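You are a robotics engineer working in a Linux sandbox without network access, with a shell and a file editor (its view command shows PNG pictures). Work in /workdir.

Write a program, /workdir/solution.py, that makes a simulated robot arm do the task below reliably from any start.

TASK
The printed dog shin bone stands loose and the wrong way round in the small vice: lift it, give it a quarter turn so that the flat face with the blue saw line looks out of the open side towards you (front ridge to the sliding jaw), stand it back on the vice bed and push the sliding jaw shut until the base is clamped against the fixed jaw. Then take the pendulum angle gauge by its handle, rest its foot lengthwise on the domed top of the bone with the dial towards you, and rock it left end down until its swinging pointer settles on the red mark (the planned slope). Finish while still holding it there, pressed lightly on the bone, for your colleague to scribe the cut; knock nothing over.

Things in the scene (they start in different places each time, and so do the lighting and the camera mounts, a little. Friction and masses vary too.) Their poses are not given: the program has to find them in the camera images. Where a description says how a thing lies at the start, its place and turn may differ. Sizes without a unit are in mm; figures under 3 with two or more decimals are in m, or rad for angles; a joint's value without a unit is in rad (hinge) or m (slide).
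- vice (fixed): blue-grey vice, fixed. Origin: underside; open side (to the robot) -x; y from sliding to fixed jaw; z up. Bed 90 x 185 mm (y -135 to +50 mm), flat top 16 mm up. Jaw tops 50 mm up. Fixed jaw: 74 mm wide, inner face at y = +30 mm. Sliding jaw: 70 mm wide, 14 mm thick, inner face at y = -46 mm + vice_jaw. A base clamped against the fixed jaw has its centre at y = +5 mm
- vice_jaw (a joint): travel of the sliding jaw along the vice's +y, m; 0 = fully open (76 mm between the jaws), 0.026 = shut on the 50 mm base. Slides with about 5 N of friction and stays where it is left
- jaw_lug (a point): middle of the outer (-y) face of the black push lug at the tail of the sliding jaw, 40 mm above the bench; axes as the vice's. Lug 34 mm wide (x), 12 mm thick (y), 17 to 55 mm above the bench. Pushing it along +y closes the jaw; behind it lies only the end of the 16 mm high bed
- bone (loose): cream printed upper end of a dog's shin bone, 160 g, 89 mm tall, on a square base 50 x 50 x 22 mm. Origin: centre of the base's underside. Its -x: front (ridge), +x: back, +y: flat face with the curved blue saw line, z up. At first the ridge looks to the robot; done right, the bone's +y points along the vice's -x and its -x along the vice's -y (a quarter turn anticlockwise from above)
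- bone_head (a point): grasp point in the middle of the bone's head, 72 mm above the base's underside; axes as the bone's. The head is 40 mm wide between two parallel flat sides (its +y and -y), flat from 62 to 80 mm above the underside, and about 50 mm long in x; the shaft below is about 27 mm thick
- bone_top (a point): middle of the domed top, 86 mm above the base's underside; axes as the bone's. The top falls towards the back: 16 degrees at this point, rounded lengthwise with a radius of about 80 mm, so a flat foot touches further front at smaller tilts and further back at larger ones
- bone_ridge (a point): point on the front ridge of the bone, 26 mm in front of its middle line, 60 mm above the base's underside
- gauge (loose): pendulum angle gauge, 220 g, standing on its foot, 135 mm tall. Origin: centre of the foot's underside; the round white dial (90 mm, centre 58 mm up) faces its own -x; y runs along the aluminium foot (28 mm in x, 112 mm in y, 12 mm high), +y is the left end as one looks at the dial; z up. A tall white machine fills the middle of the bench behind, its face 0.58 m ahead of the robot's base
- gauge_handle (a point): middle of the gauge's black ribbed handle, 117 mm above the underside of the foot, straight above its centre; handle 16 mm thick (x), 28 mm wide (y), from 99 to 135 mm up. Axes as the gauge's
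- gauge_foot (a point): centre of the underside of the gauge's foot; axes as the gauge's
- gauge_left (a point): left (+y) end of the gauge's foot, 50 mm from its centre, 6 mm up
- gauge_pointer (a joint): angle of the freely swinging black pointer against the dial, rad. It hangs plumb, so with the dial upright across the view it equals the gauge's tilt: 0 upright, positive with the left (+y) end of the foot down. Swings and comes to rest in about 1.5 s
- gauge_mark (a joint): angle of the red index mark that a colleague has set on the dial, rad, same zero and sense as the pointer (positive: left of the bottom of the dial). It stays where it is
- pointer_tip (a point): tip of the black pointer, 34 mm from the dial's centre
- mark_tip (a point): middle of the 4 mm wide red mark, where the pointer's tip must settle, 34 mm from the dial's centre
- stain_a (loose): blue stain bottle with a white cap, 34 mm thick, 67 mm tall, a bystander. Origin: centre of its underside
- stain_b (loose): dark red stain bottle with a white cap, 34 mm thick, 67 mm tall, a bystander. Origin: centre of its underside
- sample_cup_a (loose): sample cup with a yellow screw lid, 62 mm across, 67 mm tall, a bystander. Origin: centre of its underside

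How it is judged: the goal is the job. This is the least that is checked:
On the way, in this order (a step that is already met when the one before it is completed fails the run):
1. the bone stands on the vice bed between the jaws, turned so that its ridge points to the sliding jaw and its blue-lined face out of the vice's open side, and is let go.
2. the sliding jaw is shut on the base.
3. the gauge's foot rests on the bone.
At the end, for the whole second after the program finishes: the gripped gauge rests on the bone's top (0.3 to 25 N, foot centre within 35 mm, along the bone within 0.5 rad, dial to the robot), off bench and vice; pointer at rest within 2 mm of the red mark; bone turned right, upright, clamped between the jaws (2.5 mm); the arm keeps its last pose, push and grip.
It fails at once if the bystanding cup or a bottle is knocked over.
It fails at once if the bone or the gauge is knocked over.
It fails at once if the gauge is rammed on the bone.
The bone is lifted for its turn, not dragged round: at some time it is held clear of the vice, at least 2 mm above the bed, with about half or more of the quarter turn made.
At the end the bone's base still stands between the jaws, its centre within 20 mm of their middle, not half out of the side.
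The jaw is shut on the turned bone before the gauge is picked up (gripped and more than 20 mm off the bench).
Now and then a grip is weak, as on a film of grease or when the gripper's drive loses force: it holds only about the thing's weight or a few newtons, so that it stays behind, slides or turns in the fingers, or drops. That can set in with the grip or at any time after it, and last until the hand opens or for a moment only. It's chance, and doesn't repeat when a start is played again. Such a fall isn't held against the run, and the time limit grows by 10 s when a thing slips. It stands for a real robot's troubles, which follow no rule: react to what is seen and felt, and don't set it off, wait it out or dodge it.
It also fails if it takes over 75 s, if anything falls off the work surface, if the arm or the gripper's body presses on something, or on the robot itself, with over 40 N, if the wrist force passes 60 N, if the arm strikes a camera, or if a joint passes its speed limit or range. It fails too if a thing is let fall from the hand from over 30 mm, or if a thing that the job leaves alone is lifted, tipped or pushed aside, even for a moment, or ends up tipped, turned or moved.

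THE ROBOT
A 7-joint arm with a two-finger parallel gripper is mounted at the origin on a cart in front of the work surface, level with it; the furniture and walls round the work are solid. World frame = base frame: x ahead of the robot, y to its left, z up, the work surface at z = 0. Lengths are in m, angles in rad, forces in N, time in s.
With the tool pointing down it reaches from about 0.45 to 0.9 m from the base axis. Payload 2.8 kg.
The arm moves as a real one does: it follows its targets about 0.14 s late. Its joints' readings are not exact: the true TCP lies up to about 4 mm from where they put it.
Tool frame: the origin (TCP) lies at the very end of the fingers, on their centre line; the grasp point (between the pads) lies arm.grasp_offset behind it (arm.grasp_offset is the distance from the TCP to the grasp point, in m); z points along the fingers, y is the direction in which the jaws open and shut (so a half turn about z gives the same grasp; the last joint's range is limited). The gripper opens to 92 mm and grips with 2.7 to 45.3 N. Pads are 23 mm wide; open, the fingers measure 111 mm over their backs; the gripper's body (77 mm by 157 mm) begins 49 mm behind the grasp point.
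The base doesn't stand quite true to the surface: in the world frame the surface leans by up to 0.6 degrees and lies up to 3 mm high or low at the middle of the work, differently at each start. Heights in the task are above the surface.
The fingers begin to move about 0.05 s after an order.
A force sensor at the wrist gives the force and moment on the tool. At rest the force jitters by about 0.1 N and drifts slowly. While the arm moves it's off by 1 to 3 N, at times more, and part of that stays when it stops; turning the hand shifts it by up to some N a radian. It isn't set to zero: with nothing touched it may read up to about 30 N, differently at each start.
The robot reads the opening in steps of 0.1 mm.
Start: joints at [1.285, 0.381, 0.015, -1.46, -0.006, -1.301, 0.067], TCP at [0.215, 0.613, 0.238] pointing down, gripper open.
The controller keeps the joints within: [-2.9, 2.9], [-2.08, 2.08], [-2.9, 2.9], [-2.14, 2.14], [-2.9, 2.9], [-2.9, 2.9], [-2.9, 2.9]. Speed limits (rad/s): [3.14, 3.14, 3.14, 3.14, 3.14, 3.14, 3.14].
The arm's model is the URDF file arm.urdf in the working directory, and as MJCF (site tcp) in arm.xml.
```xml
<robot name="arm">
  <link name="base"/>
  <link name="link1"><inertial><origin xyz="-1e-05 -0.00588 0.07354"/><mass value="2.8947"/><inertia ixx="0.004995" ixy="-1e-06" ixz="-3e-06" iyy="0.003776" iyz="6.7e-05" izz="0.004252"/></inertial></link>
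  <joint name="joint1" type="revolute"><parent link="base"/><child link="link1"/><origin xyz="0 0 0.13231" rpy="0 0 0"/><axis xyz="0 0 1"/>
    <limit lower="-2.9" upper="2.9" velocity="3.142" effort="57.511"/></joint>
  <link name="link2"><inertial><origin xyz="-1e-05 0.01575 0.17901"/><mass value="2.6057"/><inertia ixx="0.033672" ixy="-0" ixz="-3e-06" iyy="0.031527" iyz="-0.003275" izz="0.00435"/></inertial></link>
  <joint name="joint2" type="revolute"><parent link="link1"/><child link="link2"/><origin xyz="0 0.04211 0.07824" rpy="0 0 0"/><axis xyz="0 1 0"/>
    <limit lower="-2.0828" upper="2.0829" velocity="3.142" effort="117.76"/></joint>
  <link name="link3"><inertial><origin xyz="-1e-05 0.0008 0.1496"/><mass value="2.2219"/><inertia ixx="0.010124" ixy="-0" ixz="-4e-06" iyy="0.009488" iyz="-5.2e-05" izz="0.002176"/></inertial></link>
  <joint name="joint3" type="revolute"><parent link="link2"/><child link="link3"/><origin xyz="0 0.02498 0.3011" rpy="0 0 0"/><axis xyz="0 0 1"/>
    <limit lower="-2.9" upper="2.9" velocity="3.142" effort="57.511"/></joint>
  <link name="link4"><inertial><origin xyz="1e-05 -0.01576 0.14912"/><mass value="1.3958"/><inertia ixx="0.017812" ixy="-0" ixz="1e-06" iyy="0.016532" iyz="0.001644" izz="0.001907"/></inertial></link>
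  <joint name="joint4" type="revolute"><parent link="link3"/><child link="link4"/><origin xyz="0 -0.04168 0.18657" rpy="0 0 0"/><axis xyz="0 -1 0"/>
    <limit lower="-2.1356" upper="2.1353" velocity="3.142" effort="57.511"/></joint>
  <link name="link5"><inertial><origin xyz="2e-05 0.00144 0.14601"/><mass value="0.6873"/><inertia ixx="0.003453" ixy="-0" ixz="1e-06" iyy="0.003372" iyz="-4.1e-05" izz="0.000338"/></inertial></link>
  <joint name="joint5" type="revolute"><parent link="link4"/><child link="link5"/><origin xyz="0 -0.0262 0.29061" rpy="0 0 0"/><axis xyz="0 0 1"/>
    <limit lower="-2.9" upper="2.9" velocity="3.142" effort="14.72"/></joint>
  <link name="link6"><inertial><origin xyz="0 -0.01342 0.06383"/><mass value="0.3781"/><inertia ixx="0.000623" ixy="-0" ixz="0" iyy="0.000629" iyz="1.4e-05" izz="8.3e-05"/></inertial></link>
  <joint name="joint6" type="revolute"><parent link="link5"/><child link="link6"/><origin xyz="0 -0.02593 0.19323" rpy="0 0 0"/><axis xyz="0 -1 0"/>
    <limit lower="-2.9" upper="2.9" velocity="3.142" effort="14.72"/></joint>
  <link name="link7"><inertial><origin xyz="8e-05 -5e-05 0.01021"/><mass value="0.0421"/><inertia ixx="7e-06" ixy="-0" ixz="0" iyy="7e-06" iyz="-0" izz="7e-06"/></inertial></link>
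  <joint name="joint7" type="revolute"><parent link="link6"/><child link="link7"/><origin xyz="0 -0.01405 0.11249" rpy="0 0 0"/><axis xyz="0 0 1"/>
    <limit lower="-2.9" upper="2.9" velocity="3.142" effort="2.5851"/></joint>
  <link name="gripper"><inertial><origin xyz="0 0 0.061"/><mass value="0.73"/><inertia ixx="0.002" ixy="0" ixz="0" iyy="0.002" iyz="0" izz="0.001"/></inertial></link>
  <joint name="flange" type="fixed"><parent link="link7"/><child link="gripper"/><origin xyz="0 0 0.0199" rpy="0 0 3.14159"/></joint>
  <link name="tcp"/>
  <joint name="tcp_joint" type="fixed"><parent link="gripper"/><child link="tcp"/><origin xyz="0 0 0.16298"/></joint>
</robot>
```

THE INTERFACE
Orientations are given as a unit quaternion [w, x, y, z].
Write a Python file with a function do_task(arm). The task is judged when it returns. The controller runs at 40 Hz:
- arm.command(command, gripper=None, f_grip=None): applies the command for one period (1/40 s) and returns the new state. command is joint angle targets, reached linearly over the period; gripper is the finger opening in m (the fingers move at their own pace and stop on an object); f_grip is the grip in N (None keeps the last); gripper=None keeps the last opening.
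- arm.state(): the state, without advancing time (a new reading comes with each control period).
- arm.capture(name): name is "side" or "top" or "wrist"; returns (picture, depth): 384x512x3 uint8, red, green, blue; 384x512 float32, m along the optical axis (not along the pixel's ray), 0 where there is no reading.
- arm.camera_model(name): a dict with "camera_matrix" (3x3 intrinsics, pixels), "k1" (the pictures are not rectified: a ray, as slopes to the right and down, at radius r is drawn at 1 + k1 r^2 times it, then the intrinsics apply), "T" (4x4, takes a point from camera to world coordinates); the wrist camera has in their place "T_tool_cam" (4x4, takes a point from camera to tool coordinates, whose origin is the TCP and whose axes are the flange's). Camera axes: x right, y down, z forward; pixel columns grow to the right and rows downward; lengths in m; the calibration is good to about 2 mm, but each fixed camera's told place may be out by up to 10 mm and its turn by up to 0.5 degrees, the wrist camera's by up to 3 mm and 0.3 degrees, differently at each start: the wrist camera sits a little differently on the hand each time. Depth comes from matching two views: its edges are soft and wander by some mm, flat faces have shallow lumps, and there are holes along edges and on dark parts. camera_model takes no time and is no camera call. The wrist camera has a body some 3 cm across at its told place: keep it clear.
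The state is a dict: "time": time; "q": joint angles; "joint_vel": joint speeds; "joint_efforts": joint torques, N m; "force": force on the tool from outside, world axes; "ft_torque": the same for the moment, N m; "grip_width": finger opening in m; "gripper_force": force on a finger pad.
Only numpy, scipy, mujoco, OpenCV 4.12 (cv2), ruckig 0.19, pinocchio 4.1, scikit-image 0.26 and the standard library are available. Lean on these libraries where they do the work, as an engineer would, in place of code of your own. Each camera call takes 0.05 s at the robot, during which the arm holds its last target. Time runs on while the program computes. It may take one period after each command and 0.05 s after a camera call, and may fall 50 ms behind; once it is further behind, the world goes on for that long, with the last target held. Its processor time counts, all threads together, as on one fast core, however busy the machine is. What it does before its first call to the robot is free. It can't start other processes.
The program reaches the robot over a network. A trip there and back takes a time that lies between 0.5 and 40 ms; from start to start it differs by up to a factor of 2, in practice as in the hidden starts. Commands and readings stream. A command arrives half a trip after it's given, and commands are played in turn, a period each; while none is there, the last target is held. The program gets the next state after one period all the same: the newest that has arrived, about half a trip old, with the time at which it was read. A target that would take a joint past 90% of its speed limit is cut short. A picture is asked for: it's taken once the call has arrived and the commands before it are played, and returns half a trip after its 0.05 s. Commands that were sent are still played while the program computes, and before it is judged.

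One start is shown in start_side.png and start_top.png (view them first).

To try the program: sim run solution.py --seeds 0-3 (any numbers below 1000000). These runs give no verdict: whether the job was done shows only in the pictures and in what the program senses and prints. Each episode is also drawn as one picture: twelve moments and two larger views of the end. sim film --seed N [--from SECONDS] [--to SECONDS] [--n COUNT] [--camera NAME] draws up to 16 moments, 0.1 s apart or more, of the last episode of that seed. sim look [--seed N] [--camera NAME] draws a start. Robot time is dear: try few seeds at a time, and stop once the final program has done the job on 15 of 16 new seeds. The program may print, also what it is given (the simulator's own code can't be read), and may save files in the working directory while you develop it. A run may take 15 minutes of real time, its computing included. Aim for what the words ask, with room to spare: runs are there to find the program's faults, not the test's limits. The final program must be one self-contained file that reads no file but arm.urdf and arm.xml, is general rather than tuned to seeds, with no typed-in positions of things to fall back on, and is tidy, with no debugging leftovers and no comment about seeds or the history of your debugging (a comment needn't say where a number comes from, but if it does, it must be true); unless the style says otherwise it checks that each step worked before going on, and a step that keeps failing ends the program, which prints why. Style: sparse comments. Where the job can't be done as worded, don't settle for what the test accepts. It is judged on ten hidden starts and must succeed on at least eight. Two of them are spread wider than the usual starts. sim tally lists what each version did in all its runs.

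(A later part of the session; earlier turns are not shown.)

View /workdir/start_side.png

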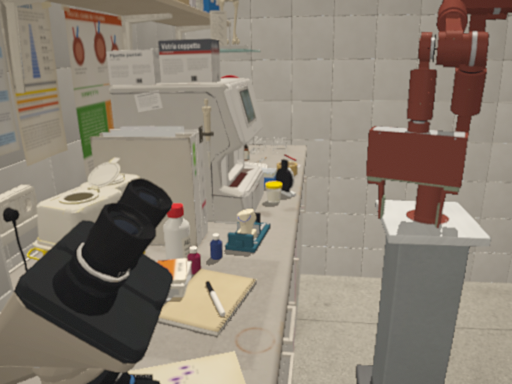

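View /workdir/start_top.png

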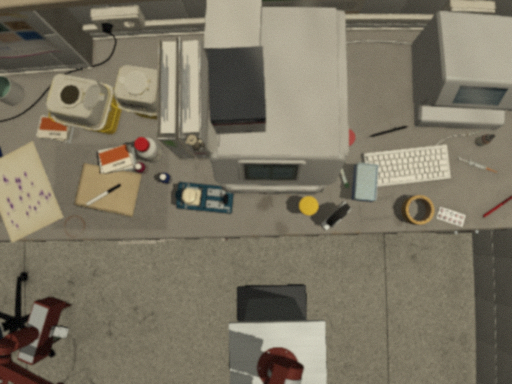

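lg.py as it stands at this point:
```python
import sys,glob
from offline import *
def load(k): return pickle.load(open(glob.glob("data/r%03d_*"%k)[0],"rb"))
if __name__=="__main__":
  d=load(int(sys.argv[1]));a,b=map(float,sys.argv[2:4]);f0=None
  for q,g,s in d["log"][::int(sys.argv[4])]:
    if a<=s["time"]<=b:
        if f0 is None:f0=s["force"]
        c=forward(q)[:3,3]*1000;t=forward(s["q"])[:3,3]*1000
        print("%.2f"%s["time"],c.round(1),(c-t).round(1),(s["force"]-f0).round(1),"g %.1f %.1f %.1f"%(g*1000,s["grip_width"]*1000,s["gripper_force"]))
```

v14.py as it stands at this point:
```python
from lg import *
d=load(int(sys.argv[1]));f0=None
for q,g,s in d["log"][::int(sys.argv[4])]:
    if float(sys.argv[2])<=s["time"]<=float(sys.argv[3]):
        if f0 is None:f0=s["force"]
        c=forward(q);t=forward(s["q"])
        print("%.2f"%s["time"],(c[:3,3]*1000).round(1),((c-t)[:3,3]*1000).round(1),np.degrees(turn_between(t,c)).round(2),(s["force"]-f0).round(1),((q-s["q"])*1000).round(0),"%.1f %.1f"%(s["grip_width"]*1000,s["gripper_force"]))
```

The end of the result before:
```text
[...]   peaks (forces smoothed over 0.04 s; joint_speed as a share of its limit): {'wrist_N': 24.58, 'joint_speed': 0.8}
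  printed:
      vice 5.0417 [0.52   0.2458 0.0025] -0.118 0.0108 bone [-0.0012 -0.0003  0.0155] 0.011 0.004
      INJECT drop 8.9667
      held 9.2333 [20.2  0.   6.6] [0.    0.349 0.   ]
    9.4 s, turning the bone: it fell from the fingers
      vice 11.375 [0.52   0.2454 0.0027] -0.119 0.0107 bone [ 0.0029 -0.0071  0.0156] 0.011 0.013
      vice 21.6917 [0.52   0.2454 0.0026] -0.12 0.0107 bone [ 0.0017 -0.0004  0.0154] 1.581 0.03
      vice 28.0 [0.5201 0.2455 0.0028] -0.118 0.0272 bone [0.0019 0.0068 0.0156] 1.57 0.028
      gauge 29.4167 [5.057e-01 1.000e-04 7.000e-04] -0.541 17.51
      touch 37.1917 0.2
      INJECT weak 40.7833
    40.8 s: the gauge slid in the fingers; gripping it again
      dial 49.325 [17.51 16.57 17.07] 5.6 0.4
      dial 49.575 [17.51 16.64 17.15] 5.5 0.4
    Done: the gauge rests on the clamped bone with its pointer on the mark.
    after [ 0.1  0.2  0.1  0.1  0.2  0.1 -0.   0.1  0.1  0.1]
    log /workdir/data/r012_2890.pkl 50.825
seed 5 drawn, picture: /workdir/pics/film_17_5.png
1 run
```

```bash
cd /workdir; python lg.py 11 7.5 11.7 3; echo; python lg.py 11 15.3 16.6 2;  python v14.py 12 40.5 46 6; sim film --seed 5 --from 40.5 --to 46 --n 8 --camera wrist
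```

```text
7.52 [539.1 332.5  74.1] [-0.1  0.  -0.1] [0. 0. 0.] g 53.0 59.1 0.0
7.59 [539.1 332.5  74.1] [-0.1  0.  -0.1] [-0.1 -0.1  0. ] g 48.5 54.6 0.0
7.67 [539.1 332.5  74.1] [-0.1  0.1 -0.1] [-0.1  0.   0.1] g 44.0 50.1 0.0
7.74 [539.1 332.5  74.1] [-0.1  0.  -0.1] [ 0.  -0.1  0. ] g 39.5 45.6 0.0
7.82 [539.1 332.5  74.1] [-0.1  0.1 -0.1] [ 0.1 -0.   0.2] g 0.0 41.1 0.0
7.89 [539.1 332.5  74.1] [-0.1  0.1 -0. ] [-0.1 -0.1  0.4] g 0.0 39.8 40.0
7.97 [539.1 332.5  74.1] [-0.1  0.1 -0. ] [-0.  -0.1  0.5] g 0.0 39.8 40.0
8.04 [539.1 332.5  74.1] [-0.1  0.1 -0. ] [-0.1 -0.1  0.5] g 0.0 39.8 40.0
8.12 [539.1 332.5  74.1] [-0.1  0.1 -0. ] [-0.1 -0.3  0.4] g 0.0 39.8 40.0
8.19 [539.1 332.5  74.8] [-0.1  0.1  0.6] [-0.1 -0.3  0.5] g 0.0 39.8 40.0
8.27 [539.1 332.5  77.1] [-0.1  0.1  3. ] [-0.  -0.2  0.4] g 0.0 39.8 40.0
8.34 [539.1 332.5  80. ] [-0.1  0.1  5.9] [ 0.2 -0.4 -0.1] g 0.0 39.8 40.0
8.42 [539.1 332.5  81.8] [0.5 0.1 7.3] [ 0.1  0.1 -1.8] g 0.0 39.8 40.0
8.49 [539.1 332.5  82.1] [2.5 0.9 6.2] [ 0.  -0.1 -1.9] g 0.0 39.8 40.0
8.57 [539.1 332.5  82.1] [2.2 0.9 4.5] [ 0.2  0.2 -1.8] g 0.0 39.8 40.0
8.64 [539.1 332.5  82.1] [1.4 0.7 3. ] [-0.1  0.3 -1.6] g 0.0 39.8 40.0
8.72 [539.1 332.5  82.1] [1.  0.5 2. ] [-0.2  0.2 -1.8] g 0.0 39.8 40.0
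8.87 [539.1 332.5  82.2] [0.5 0.2 0.9] [-0.2  0.2 -1.9] g 0.0 39.8 40.0
8.94 [539.1 332.5  83.4] [0.4 0.1 1.8] [ 0.   0.2 -1.7] g 0.0 39.8 40.0
9.02 [539.1 332.5  87.2] [0.3 0.1 5. ] [ 0.1  0.2 -2. ] g 0.0 39.8 40.0
9.09 [539.1 332.5  93.7] [0.4 0.2 9.5] [ 0.1  0.3 -2.1] g 0.0 39.8 40.0
9.17 [539.1 332.5 101.7] [ 0.3  0.2 13.2] [ 0.2  0.2 -1.8] g 0.0 39.8 40.0
9.24 [539.1 332.5 109.3] [ 0.1  0.1 14.3] [-0.2  0.2 -1.8] g 0.0 39.8 40.0
9.32 [539.1 332.5 115. ] [-0.1 -0.  12.5] [-0.2 -0.3 -1.7] g 0.0 39.9 18.4
9.39 [539.1 332.5 117.9] [-0.3 -0.1  8.3] [-0.3 -0.2 -1.3] g 0.0 39.9 14.4
9.47 [539.1 332.5 118.5] [-0.3 -0.2  3.9] [-0.1 -0.1 -0.9] g 0.0 39.9 14.2
9.54 [539.1 332.5 118.5] [-0.2 -0.2  1.3] [-0.   0.  -1.2] g 0.0 39.8 40.0
9.68 [539.1 332.5 118.5] [ 0.1 -0.1  0.2] [-0.   0.1 -1.7] g 0.0 39.8 40.0
9.76 [539.1 332.5 118.5] [ 0.1 -0.   0.2] [ 0.1  0.1 -1.5] g 0.0 39.8 40.0
9.83 [539.1 332.5 118.5] [0.1 0.  0.1] [-0.   0.1 -1.6] g 0.0 39.8 40.0
9.91 [539.1 332.5 117.6] [ 0.1  0.  -0.8] [ 0.   0.1 -1.5] g 0.0 39.8 40.0
9.98 [539.  332.5 115. ] [ 0.   0.  -3.5] [ 0.   0.  -1.6] g 0.0 39.8 40.0
10.06 [539.  332.5 110.3] [-0.3 -0.  -8. ] [-0.2  0.1 -1.4] g 0.0 39.8 40.0
10.13 [538.9 332.5 104. ] [ -1.2  -0.7 -13. ] [-0.3  0.  -1. ] g 0.0 39.8 40.0
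10.21 [538.8 332.5  97.1] [ -1.9  -1.5 -15.8] [ 0.2  0.2 -1.1] g 0.0 39.8 40.0
10.28 [538.7 332.5  90.8] [ -1.6  -1.6 -15.3] [ 0.1 -0.4 -1.2] g 0.0 39.8 40.0
10.36 [538.7 332.5  86.2] [ -0.7  -1.1 -12.5] [-0.3 -0.1 -1.8] g 0.0 39.8 40.0
10.43 [538.6 332.5  83.5] [-0.3 -0.2 -8.6] [-0.8  0.1 -2.2] g 0.0 39.8 40.0
10.51 [538.6 332.5  82.6] [-0.8  0.2 -4.7] [-0.3  0.2 -1.7] g 0.0 39.8 40.0
10.58 [538.6 332.5  82.6] [-1.5  0.2 -2. ] [ 0.1  0.2 -2. ] g 0.0 39.8 40.0
10.66 [538.6 332.5  82.6] [-1.3  0.2 -0.8] [-0.1  0.1 -1.8] g 0.0 39.8 40.0
10.73 [538.6 332.5  82.6] [-1.1  0.1 -0.4] [ 0.1  0.1 -1.8] g 0.0 39.8 40.0
10.81 [538.6 332.5  82.6] [-1.   0.  -0.3] [ 0.   0.2 -1.7] g 0.0 39.8 40.0
10.88 [538.6 332.5  82.6] [-0.8  0.  -0.2] [ 0.  -0.1 -1.6] g 0.0 40.0 40.0
10.96 [538.6 332.5  82.6] [-0.7  0.  -0.3] [0.  0.2 0. ] g 0.0 41.1 40.0
11.03 [538.6 332.5  82.3] [-0.6  0.  -0.6] [0.1 0.2 0.1] g 0.0 41.4 0.0
11.11 [538.6 332.5  81.4] [-0.5  0.  -1.5] [0.3 0.1 1.1] g 0.0 39.8 40.0
11.18 [538.6 332.5  80.5] [-0.5  0.  -2.4] [ 0.1 -0.3  2.1] g 0.0 39.6 40.0
11.26 [538.6 332.5  81.4] [-0.5  0.  -1.5] [ 0.  -0.7  4.8] g 0.0 39.6 40.0
11.33 [538.6 332.5  82.9] [-0.5  0.1  0. ] [ 0.1 -0.6  5.8] g 74.0 39.6 40.0
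11.41 [538.6 332.5  82.9] [-0.7  0.2  0.9] [ 0.5  0.5 -0.7] g 74.0 46.8 0.0
11.48 [538.6 332.5  82.9] [-0.4  0.4  0.9] [-0.2 -0.1 -0.2] g 74.0 63.4 0.0
11.56 [538.6 332.5  82.9] [-0.1  0.3  0.9] [-0.1  0.1 -0.1] g 74.0 71.9 0.0
11.63 [538.6 332.5  83.2] [0.1 0.1 1.2] [-0.1  0.1  0.1] g 74.0 73.5 0.0

15.31 [540.2 331.6  74.1] [-0.1  0.1 -0.2] [0. 0. 0.] g 63.5 69.4 0.0
15.36 [540.2 331.6  74.1] [-0.1  0.1 -0.2] [ 0.  -0.   0.1] g 60.5 66.5 0.0
15.41 [540.2 331.6  74.1] [-0.1  0.1 -0.1] [ 0.  -0.1  0.1] g 57.5 63.5 0.0
15.46 [540.2 331.6  74.1] [-0.1  0.1 -0.1] [0. 0. 0.] g 54.5 60.6 0.0
15.51 [540.2 331.6  74.1] [-0.1  0.1 -0.1] [ 0.1 -0.   0. ] g 51.5 57.6 0.0
15.56 [540.2 331.6  74.1] [-0.1  0.1 -0.1] [ 0.1 -0.   0.1] g 48.5 54.6 0.0
15.61 [540.2 331.6  74.1] [-0.1  0.1 -0.1] [-0.   0.1  0. ] g 45.5 51.6 0.0
15.66 [540.2 331.6  74.1] [-0.1  0.1 -0.1] [ 0.1 -0.1  0.1] g 42.5 48.6 0.0
15.71 [540.2 331.6  74.1] [-0.1  0.1 -0.1] [ 0.1 -0.1  0. ] g 39.5 45.6 0.0
15.76 [540.2 331.6  74.1] [-0.1  0.1 -0.1] [ 0.1 -0.1  0.1] g 36.5 42.6 0.0
15.81 [540.2 331.6  74.1] [-0.1 -0.  -0.1] [ 0.1 -0.   0.1] g 0.0 39.8 34.0
15.86 [540.2 331.6  74.1] [-0.1 -0.  -0.1] [-0.   0.3  0.3] g 0.0 39.8 40.0
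15.91 [540.2 331.6  74.1] [-0.1 -0.  -0.1] [0.3 0.3 0.3] g 0.0 39.8 40.0
15.96 [540.2 331.6  74.1] [-0.1 -0.  -0.1] [0.  0.2 0.5] g 0.0 39.8 40.0
16.01 [540.2 331.6  74.1] [-0.1 -0.  -0.1] [0.2 0.3 0.9] g 0.0 39.8 40.0
16.06 [540.2 331.6  74.1] [-0.1  0.  -0.1] [0.  0.1 0.9] g 0.0 39.9 11.0
16.11 [540.2 331.6  74.1] [-0.1  0.  -0.1] [-0.   0.2  0.8] g 74.0 39.9 9.0
16.16 [540.2 331.6  74.1] [-0.   0.1  0.1] [-0.1  0.  -0.1] g 74.0 42.9 0.0
16.21 [540.2 331.6  74.1] [0.  0.1 0.1] [ 0.1 -0.1  0.1] g 74.0 52.1 0.0
16.26 [540.2 331.6  74.1] [0.  0.2 0.2] [ 0.1 -0.1  0.3] g 74.0 63.6 0.0
16.31 [540.2 331.6  74.1] [0.  0.2 0.2] [0.1 0.1 0.2] g 74.0 70.4 0.0
16.36 [540.2 331.6  74.1] [0.  0.2 0.2] [ 0.  -0.1  0.2] g 74.0 72.8 0.0
16.41 [540.2 331.6  74.4] [0.  0.2 0.5] [-0.  -0.1  0.2] g 74.0 73.5 0.0
16.46 [540.2 331.6  75.4] [0.  0.2 1.5] [ 0.1 -0.   0.2] g 74.0 73.9 0.0
16.51 [540.2 331.6  77.7] [0.  0.2 3.8] [ 0.1 -0.1  0. ] g 74.0 74.0 0.0
16.56 [540.2 331.6  81.3] [0.2 0.1 7.3] [ 0.2 -0.2  0.1] g 74.0 74.0 0.0
40.56 [528.6 285.9 206.4] [-0.1 -0.4  0.6] [-0.24 -0.04 -0.14] [0. 0. 0.] [ 0.  1.  0.  2. -5.  2.  5.] 27.8 40.0
40.71 [528.6 285.9 206.4] [-0.1 -0.4  0.5] [-0.24 -0.04 -0.14] [ 0.1 -0.  -0. ] [ 0.  0.  0.  2. -5.  2.  5.] 27.8 40.0
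40.86 [528.6 285.9 206.4] [-0.1 -0.6  0.7] [-0.25 -0.03 -0.12] [ 0.6  0.1 -1.5] [ 0.  0.  0.  2. -5.  2.  4.] 28.0 2.7
41.01 [528.6 285.9 206.4] [-0.  -0.4  0.6] [-0.24  0.07  0.2 ] [ 0.9  0.2 -2.4] [ 0. -0.  0.  1. -4.  1. -2.] 28.0 2.7
41.16 [528.6 285.9 206.4] [ 0.2 -0.2  0.5] [-0.14  0.03  0.19] [ 1.   0.6 -3.3] [ 0. -0.  0.  1. -2.  0. -2.] 28.0 2.7
41.31 [528.6 285.9 206.4] [ 0.2 -0.1  0.5] [-0.08  0.02  0.17] [ 0.9  0.6 -3.9] [-0. -0. -0.  1. -1.  0. -2.] 28.0 2.7
41.52 [528.6 285.8 206.3] [ 0.2 -0.   0.2] [-0.02  0.09  0.13] [ 0.9  0.4 -4.4] [-1. -1.  1.  1. -1.  1. -3.] 28.1 2.7
41.67 [528.6 285.8 206. ] [ 0.4 -0.1 -0.1] [0.03 0.13 0.08] [ 0.9  0.1 -5.3] [-2. -1.  2.  1. -0.  1. -2.] 28.1 2.7
41.83 [528.6 285.7 206.2] [ 0.4 -0.  -0. ] [0.09 0.06 0.05] [ 1.  -0.1 -5.4] [-2. -2.  2.  1.  0. -0. -1.] 28.1 2.7
41.98 [528.5 285.1 206.6] [ 0.1 -0.7  0.5] [ 0.45 -0.01  0.  ] [ 0.8  0.4 -3.4] [-1. -8.  3. -3.  0. -4. -1.] 28.1 2.7
42.12 [528.3 283.8 206.7] [-0.3 -1.9  0.5] [ 0.93 -0.16 -0.31] [ 0.6 -1.  -6. ] [ -1. -15.   5.  -9.   1. -10.   4.] 28.0 2.7
42.27 [528.1 281.8 207.3] [-0.5 -2.2  0.5] [ 1.12 -0.08  0.03] [ 0.5 -0.7 -6. ] [ -1. -19.   7. -11.   1. -13.  -2.] 28.1 2.7
42.42 [527.9 279.6 207.8] [-0.4 -2.1  0.5] [ 1.18 -0.1   0.06] [ 0.6 -0.6 -6.6] [ -2. -20.   8. -12.   1. -14.  -2.] 28.1 2.7
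42.58 [527.6 277.5 208.4] [-0.3 -2.   0.5] [ 1.17 -0.12  0.03] [ 0.4 -0.2 -6. ] [ -2. -20.   8. -11.   1. -14.  -1.] 28.1 2.7
42.73 [527.3 275.3 208.9] [-0.3 -2.   0.5] [ 1.15 -0.13  0.02] [ 0.8 -0.4 -6.3] [ -3. -20.   8. -11.   0. -14.  -1.] 28.1 2.7
42.88 [527.1 273.1 209.3] [-0.3 -2.   0.4] [ 1.15 -0.14  0.01] [ 0.6 -0.5 -6.6] [ -3. -20.   8. -11.   0. -14.  -1.] 28.1 2.7
43.02 [526.8 270.9 209.8] [-0.3 -2.   0.4] [ 1.15 -0.13  0.01] [ 1.1 -0.4 -6.2] [ -3. -20.   9. -11.   0. -14.  -1.] 28.1 2.7
43.17 [526.6 268.9 210.5] [-0.3 -1.9  0.4] [ 1.08 -0.11 -0.  ] [ 0.6 -0.6 -5.9] [ -3. -19.   8. -10.   0. -13.  -1.] 28.1 2.7
43.33 [526.4 267.5 211.1] [-0.3 -1.3  0.3] [ 0.79 -0.08  0.01] [ 0.8 -0.7 -5.6] [ -3. -14.   6.  -8.   0.  -9.  -1.] 28.1 2.7
43.48 [526.3 266.7 211.4] [-0.2 -0.7  0.2] [ 0.43 -0.04  0.01] [ 0.7 -0.5 -5.6] [-1. -8.  3. -4.  0. -5. -1.] 28.1 2.7
43.62 [526.3 266.6 211.5] [-0.1 -0.1  0. ] [ 0.12 -0.01  0.01] [ 0.8 -0.7 -5.6] [-0. -2.  1. -1.  0. -1. -0.] 28.1 2.7
43.77 [526.3 266.6 211.5] [-0.1  0.  -0. ] [ 0.02  0.   -0.  ] [ 0.7 -0.6 -5.5] [-0. -0.  0. -0.  0. -0.  0.] 28.0 2.7
43.92 [526.3 266.6 211.5] [-0.  0.  0.] [ 0.02  0.   -0.03] [ 0.6 -0.7 -5.3] [ 0. -0.  0. -0.  0.  0.  1.] 28.0 2.7
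44.14 [526.3 266.6 211.5] [0.1 1.3 0.2] [ 0.3  -0.05 -0.3 ] [ 0.5 -1.4 -5.9] [ 0. -0. -0.  0.  4.  0.  4.] 33.2 0.2
44.29 [526.6 266.6 211.5] [0.4 1.3 0.3] [ 0.29  0.08 -0.19] [ 0.9 -1.1 -6.1] [-3. -0.  2.  2.  4.  2.  2.] 36.9 0.2
44.44 [527.3 266.5 211.5] [1.3 0.8 1.2] [0.01 0.17 0.02] [ 0.6 -0.7 -5.5] [-6.  0.  4.  7. -1.  6. -0.] 37.0 0.3
44.59 [527.3 266.5 211.5] [0.7 1.4 0.9] [ 0.12 -0.02  0.05] [ 0.8 -0.8 -5.3] [-1.  0.  1.  3.  2.  2. -0.] 37.0 0.3
44.74 [527.3 266.5 211.5] [0.5 1.3 0.7] [ 0.13 -0.06  0.03] [ 0.8 -1.3 -6.3] [ 0.  0. -0.  2.  2.  0.  0.] 37.0 0.2
44.89 [527.3 266.5 211.5] [0.2 0.6 0.3] [ 0.06 -0.03  0.01] [ 0.6 -1.1 -5.9] [ 0.  0. -0.  1.  1.  0.  0.] 36.0 0.2
45.04 [527.3 266.5 211.5] [-0.2 -0.2 -0.2] [-0.03  0.02 -0.  ] [ 0.7 -0.7 -5.2] [ 0.  0. -0. -0. -0.  0. -0.] 28.0 0.4
45.19 [527.3 266.5 211.5] [-0.2 -0.2 -0.2] [-0.02  0.02 -0.01] [ 0.6 -0.8 -5.3] [ 0.  0. -0. -0. -0.  0.  0.] 27.8 40.0
45.41 [527.3 266.5 211.5] [-0.2 -0.2 -0.2] [-0.02  0.02 -0.01] [ 0.8 -0.6 -5.2] [ 0.  0. -0. -0. -0.  0.  0.] 27.8 40.0
45.56 [526.9 266.5 211.6] [-0.5 -0.2 -0.1] [-0.04 -0.19  0.  ] [ 0.8 -0.5 -5.3] [ 4.  0. -3. -3. -0. -4.  1.] 27.8 40.0
45.71 [526.2 266.6 211.8] [-1.2 -0.8  0.1] [-0.04 -0.45 -0.1 ] [ 0.5 -1.5 -5.8] [11.  0. -8. -8.  1. -9.  3.] 27.8 40.0
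45.86 [526.  266.6 211. ] [-0.5 -1.1 -0.7] [-0.02 -0.16 -0.12] [ 0.9 -1.1 -6.1] [ 3.  0. -3. -5.  0. -4.  1.] 27.8 40.0
picture: /workdir/pics/part_1_5.png
```

View /workdir/pics/part_1_5.png

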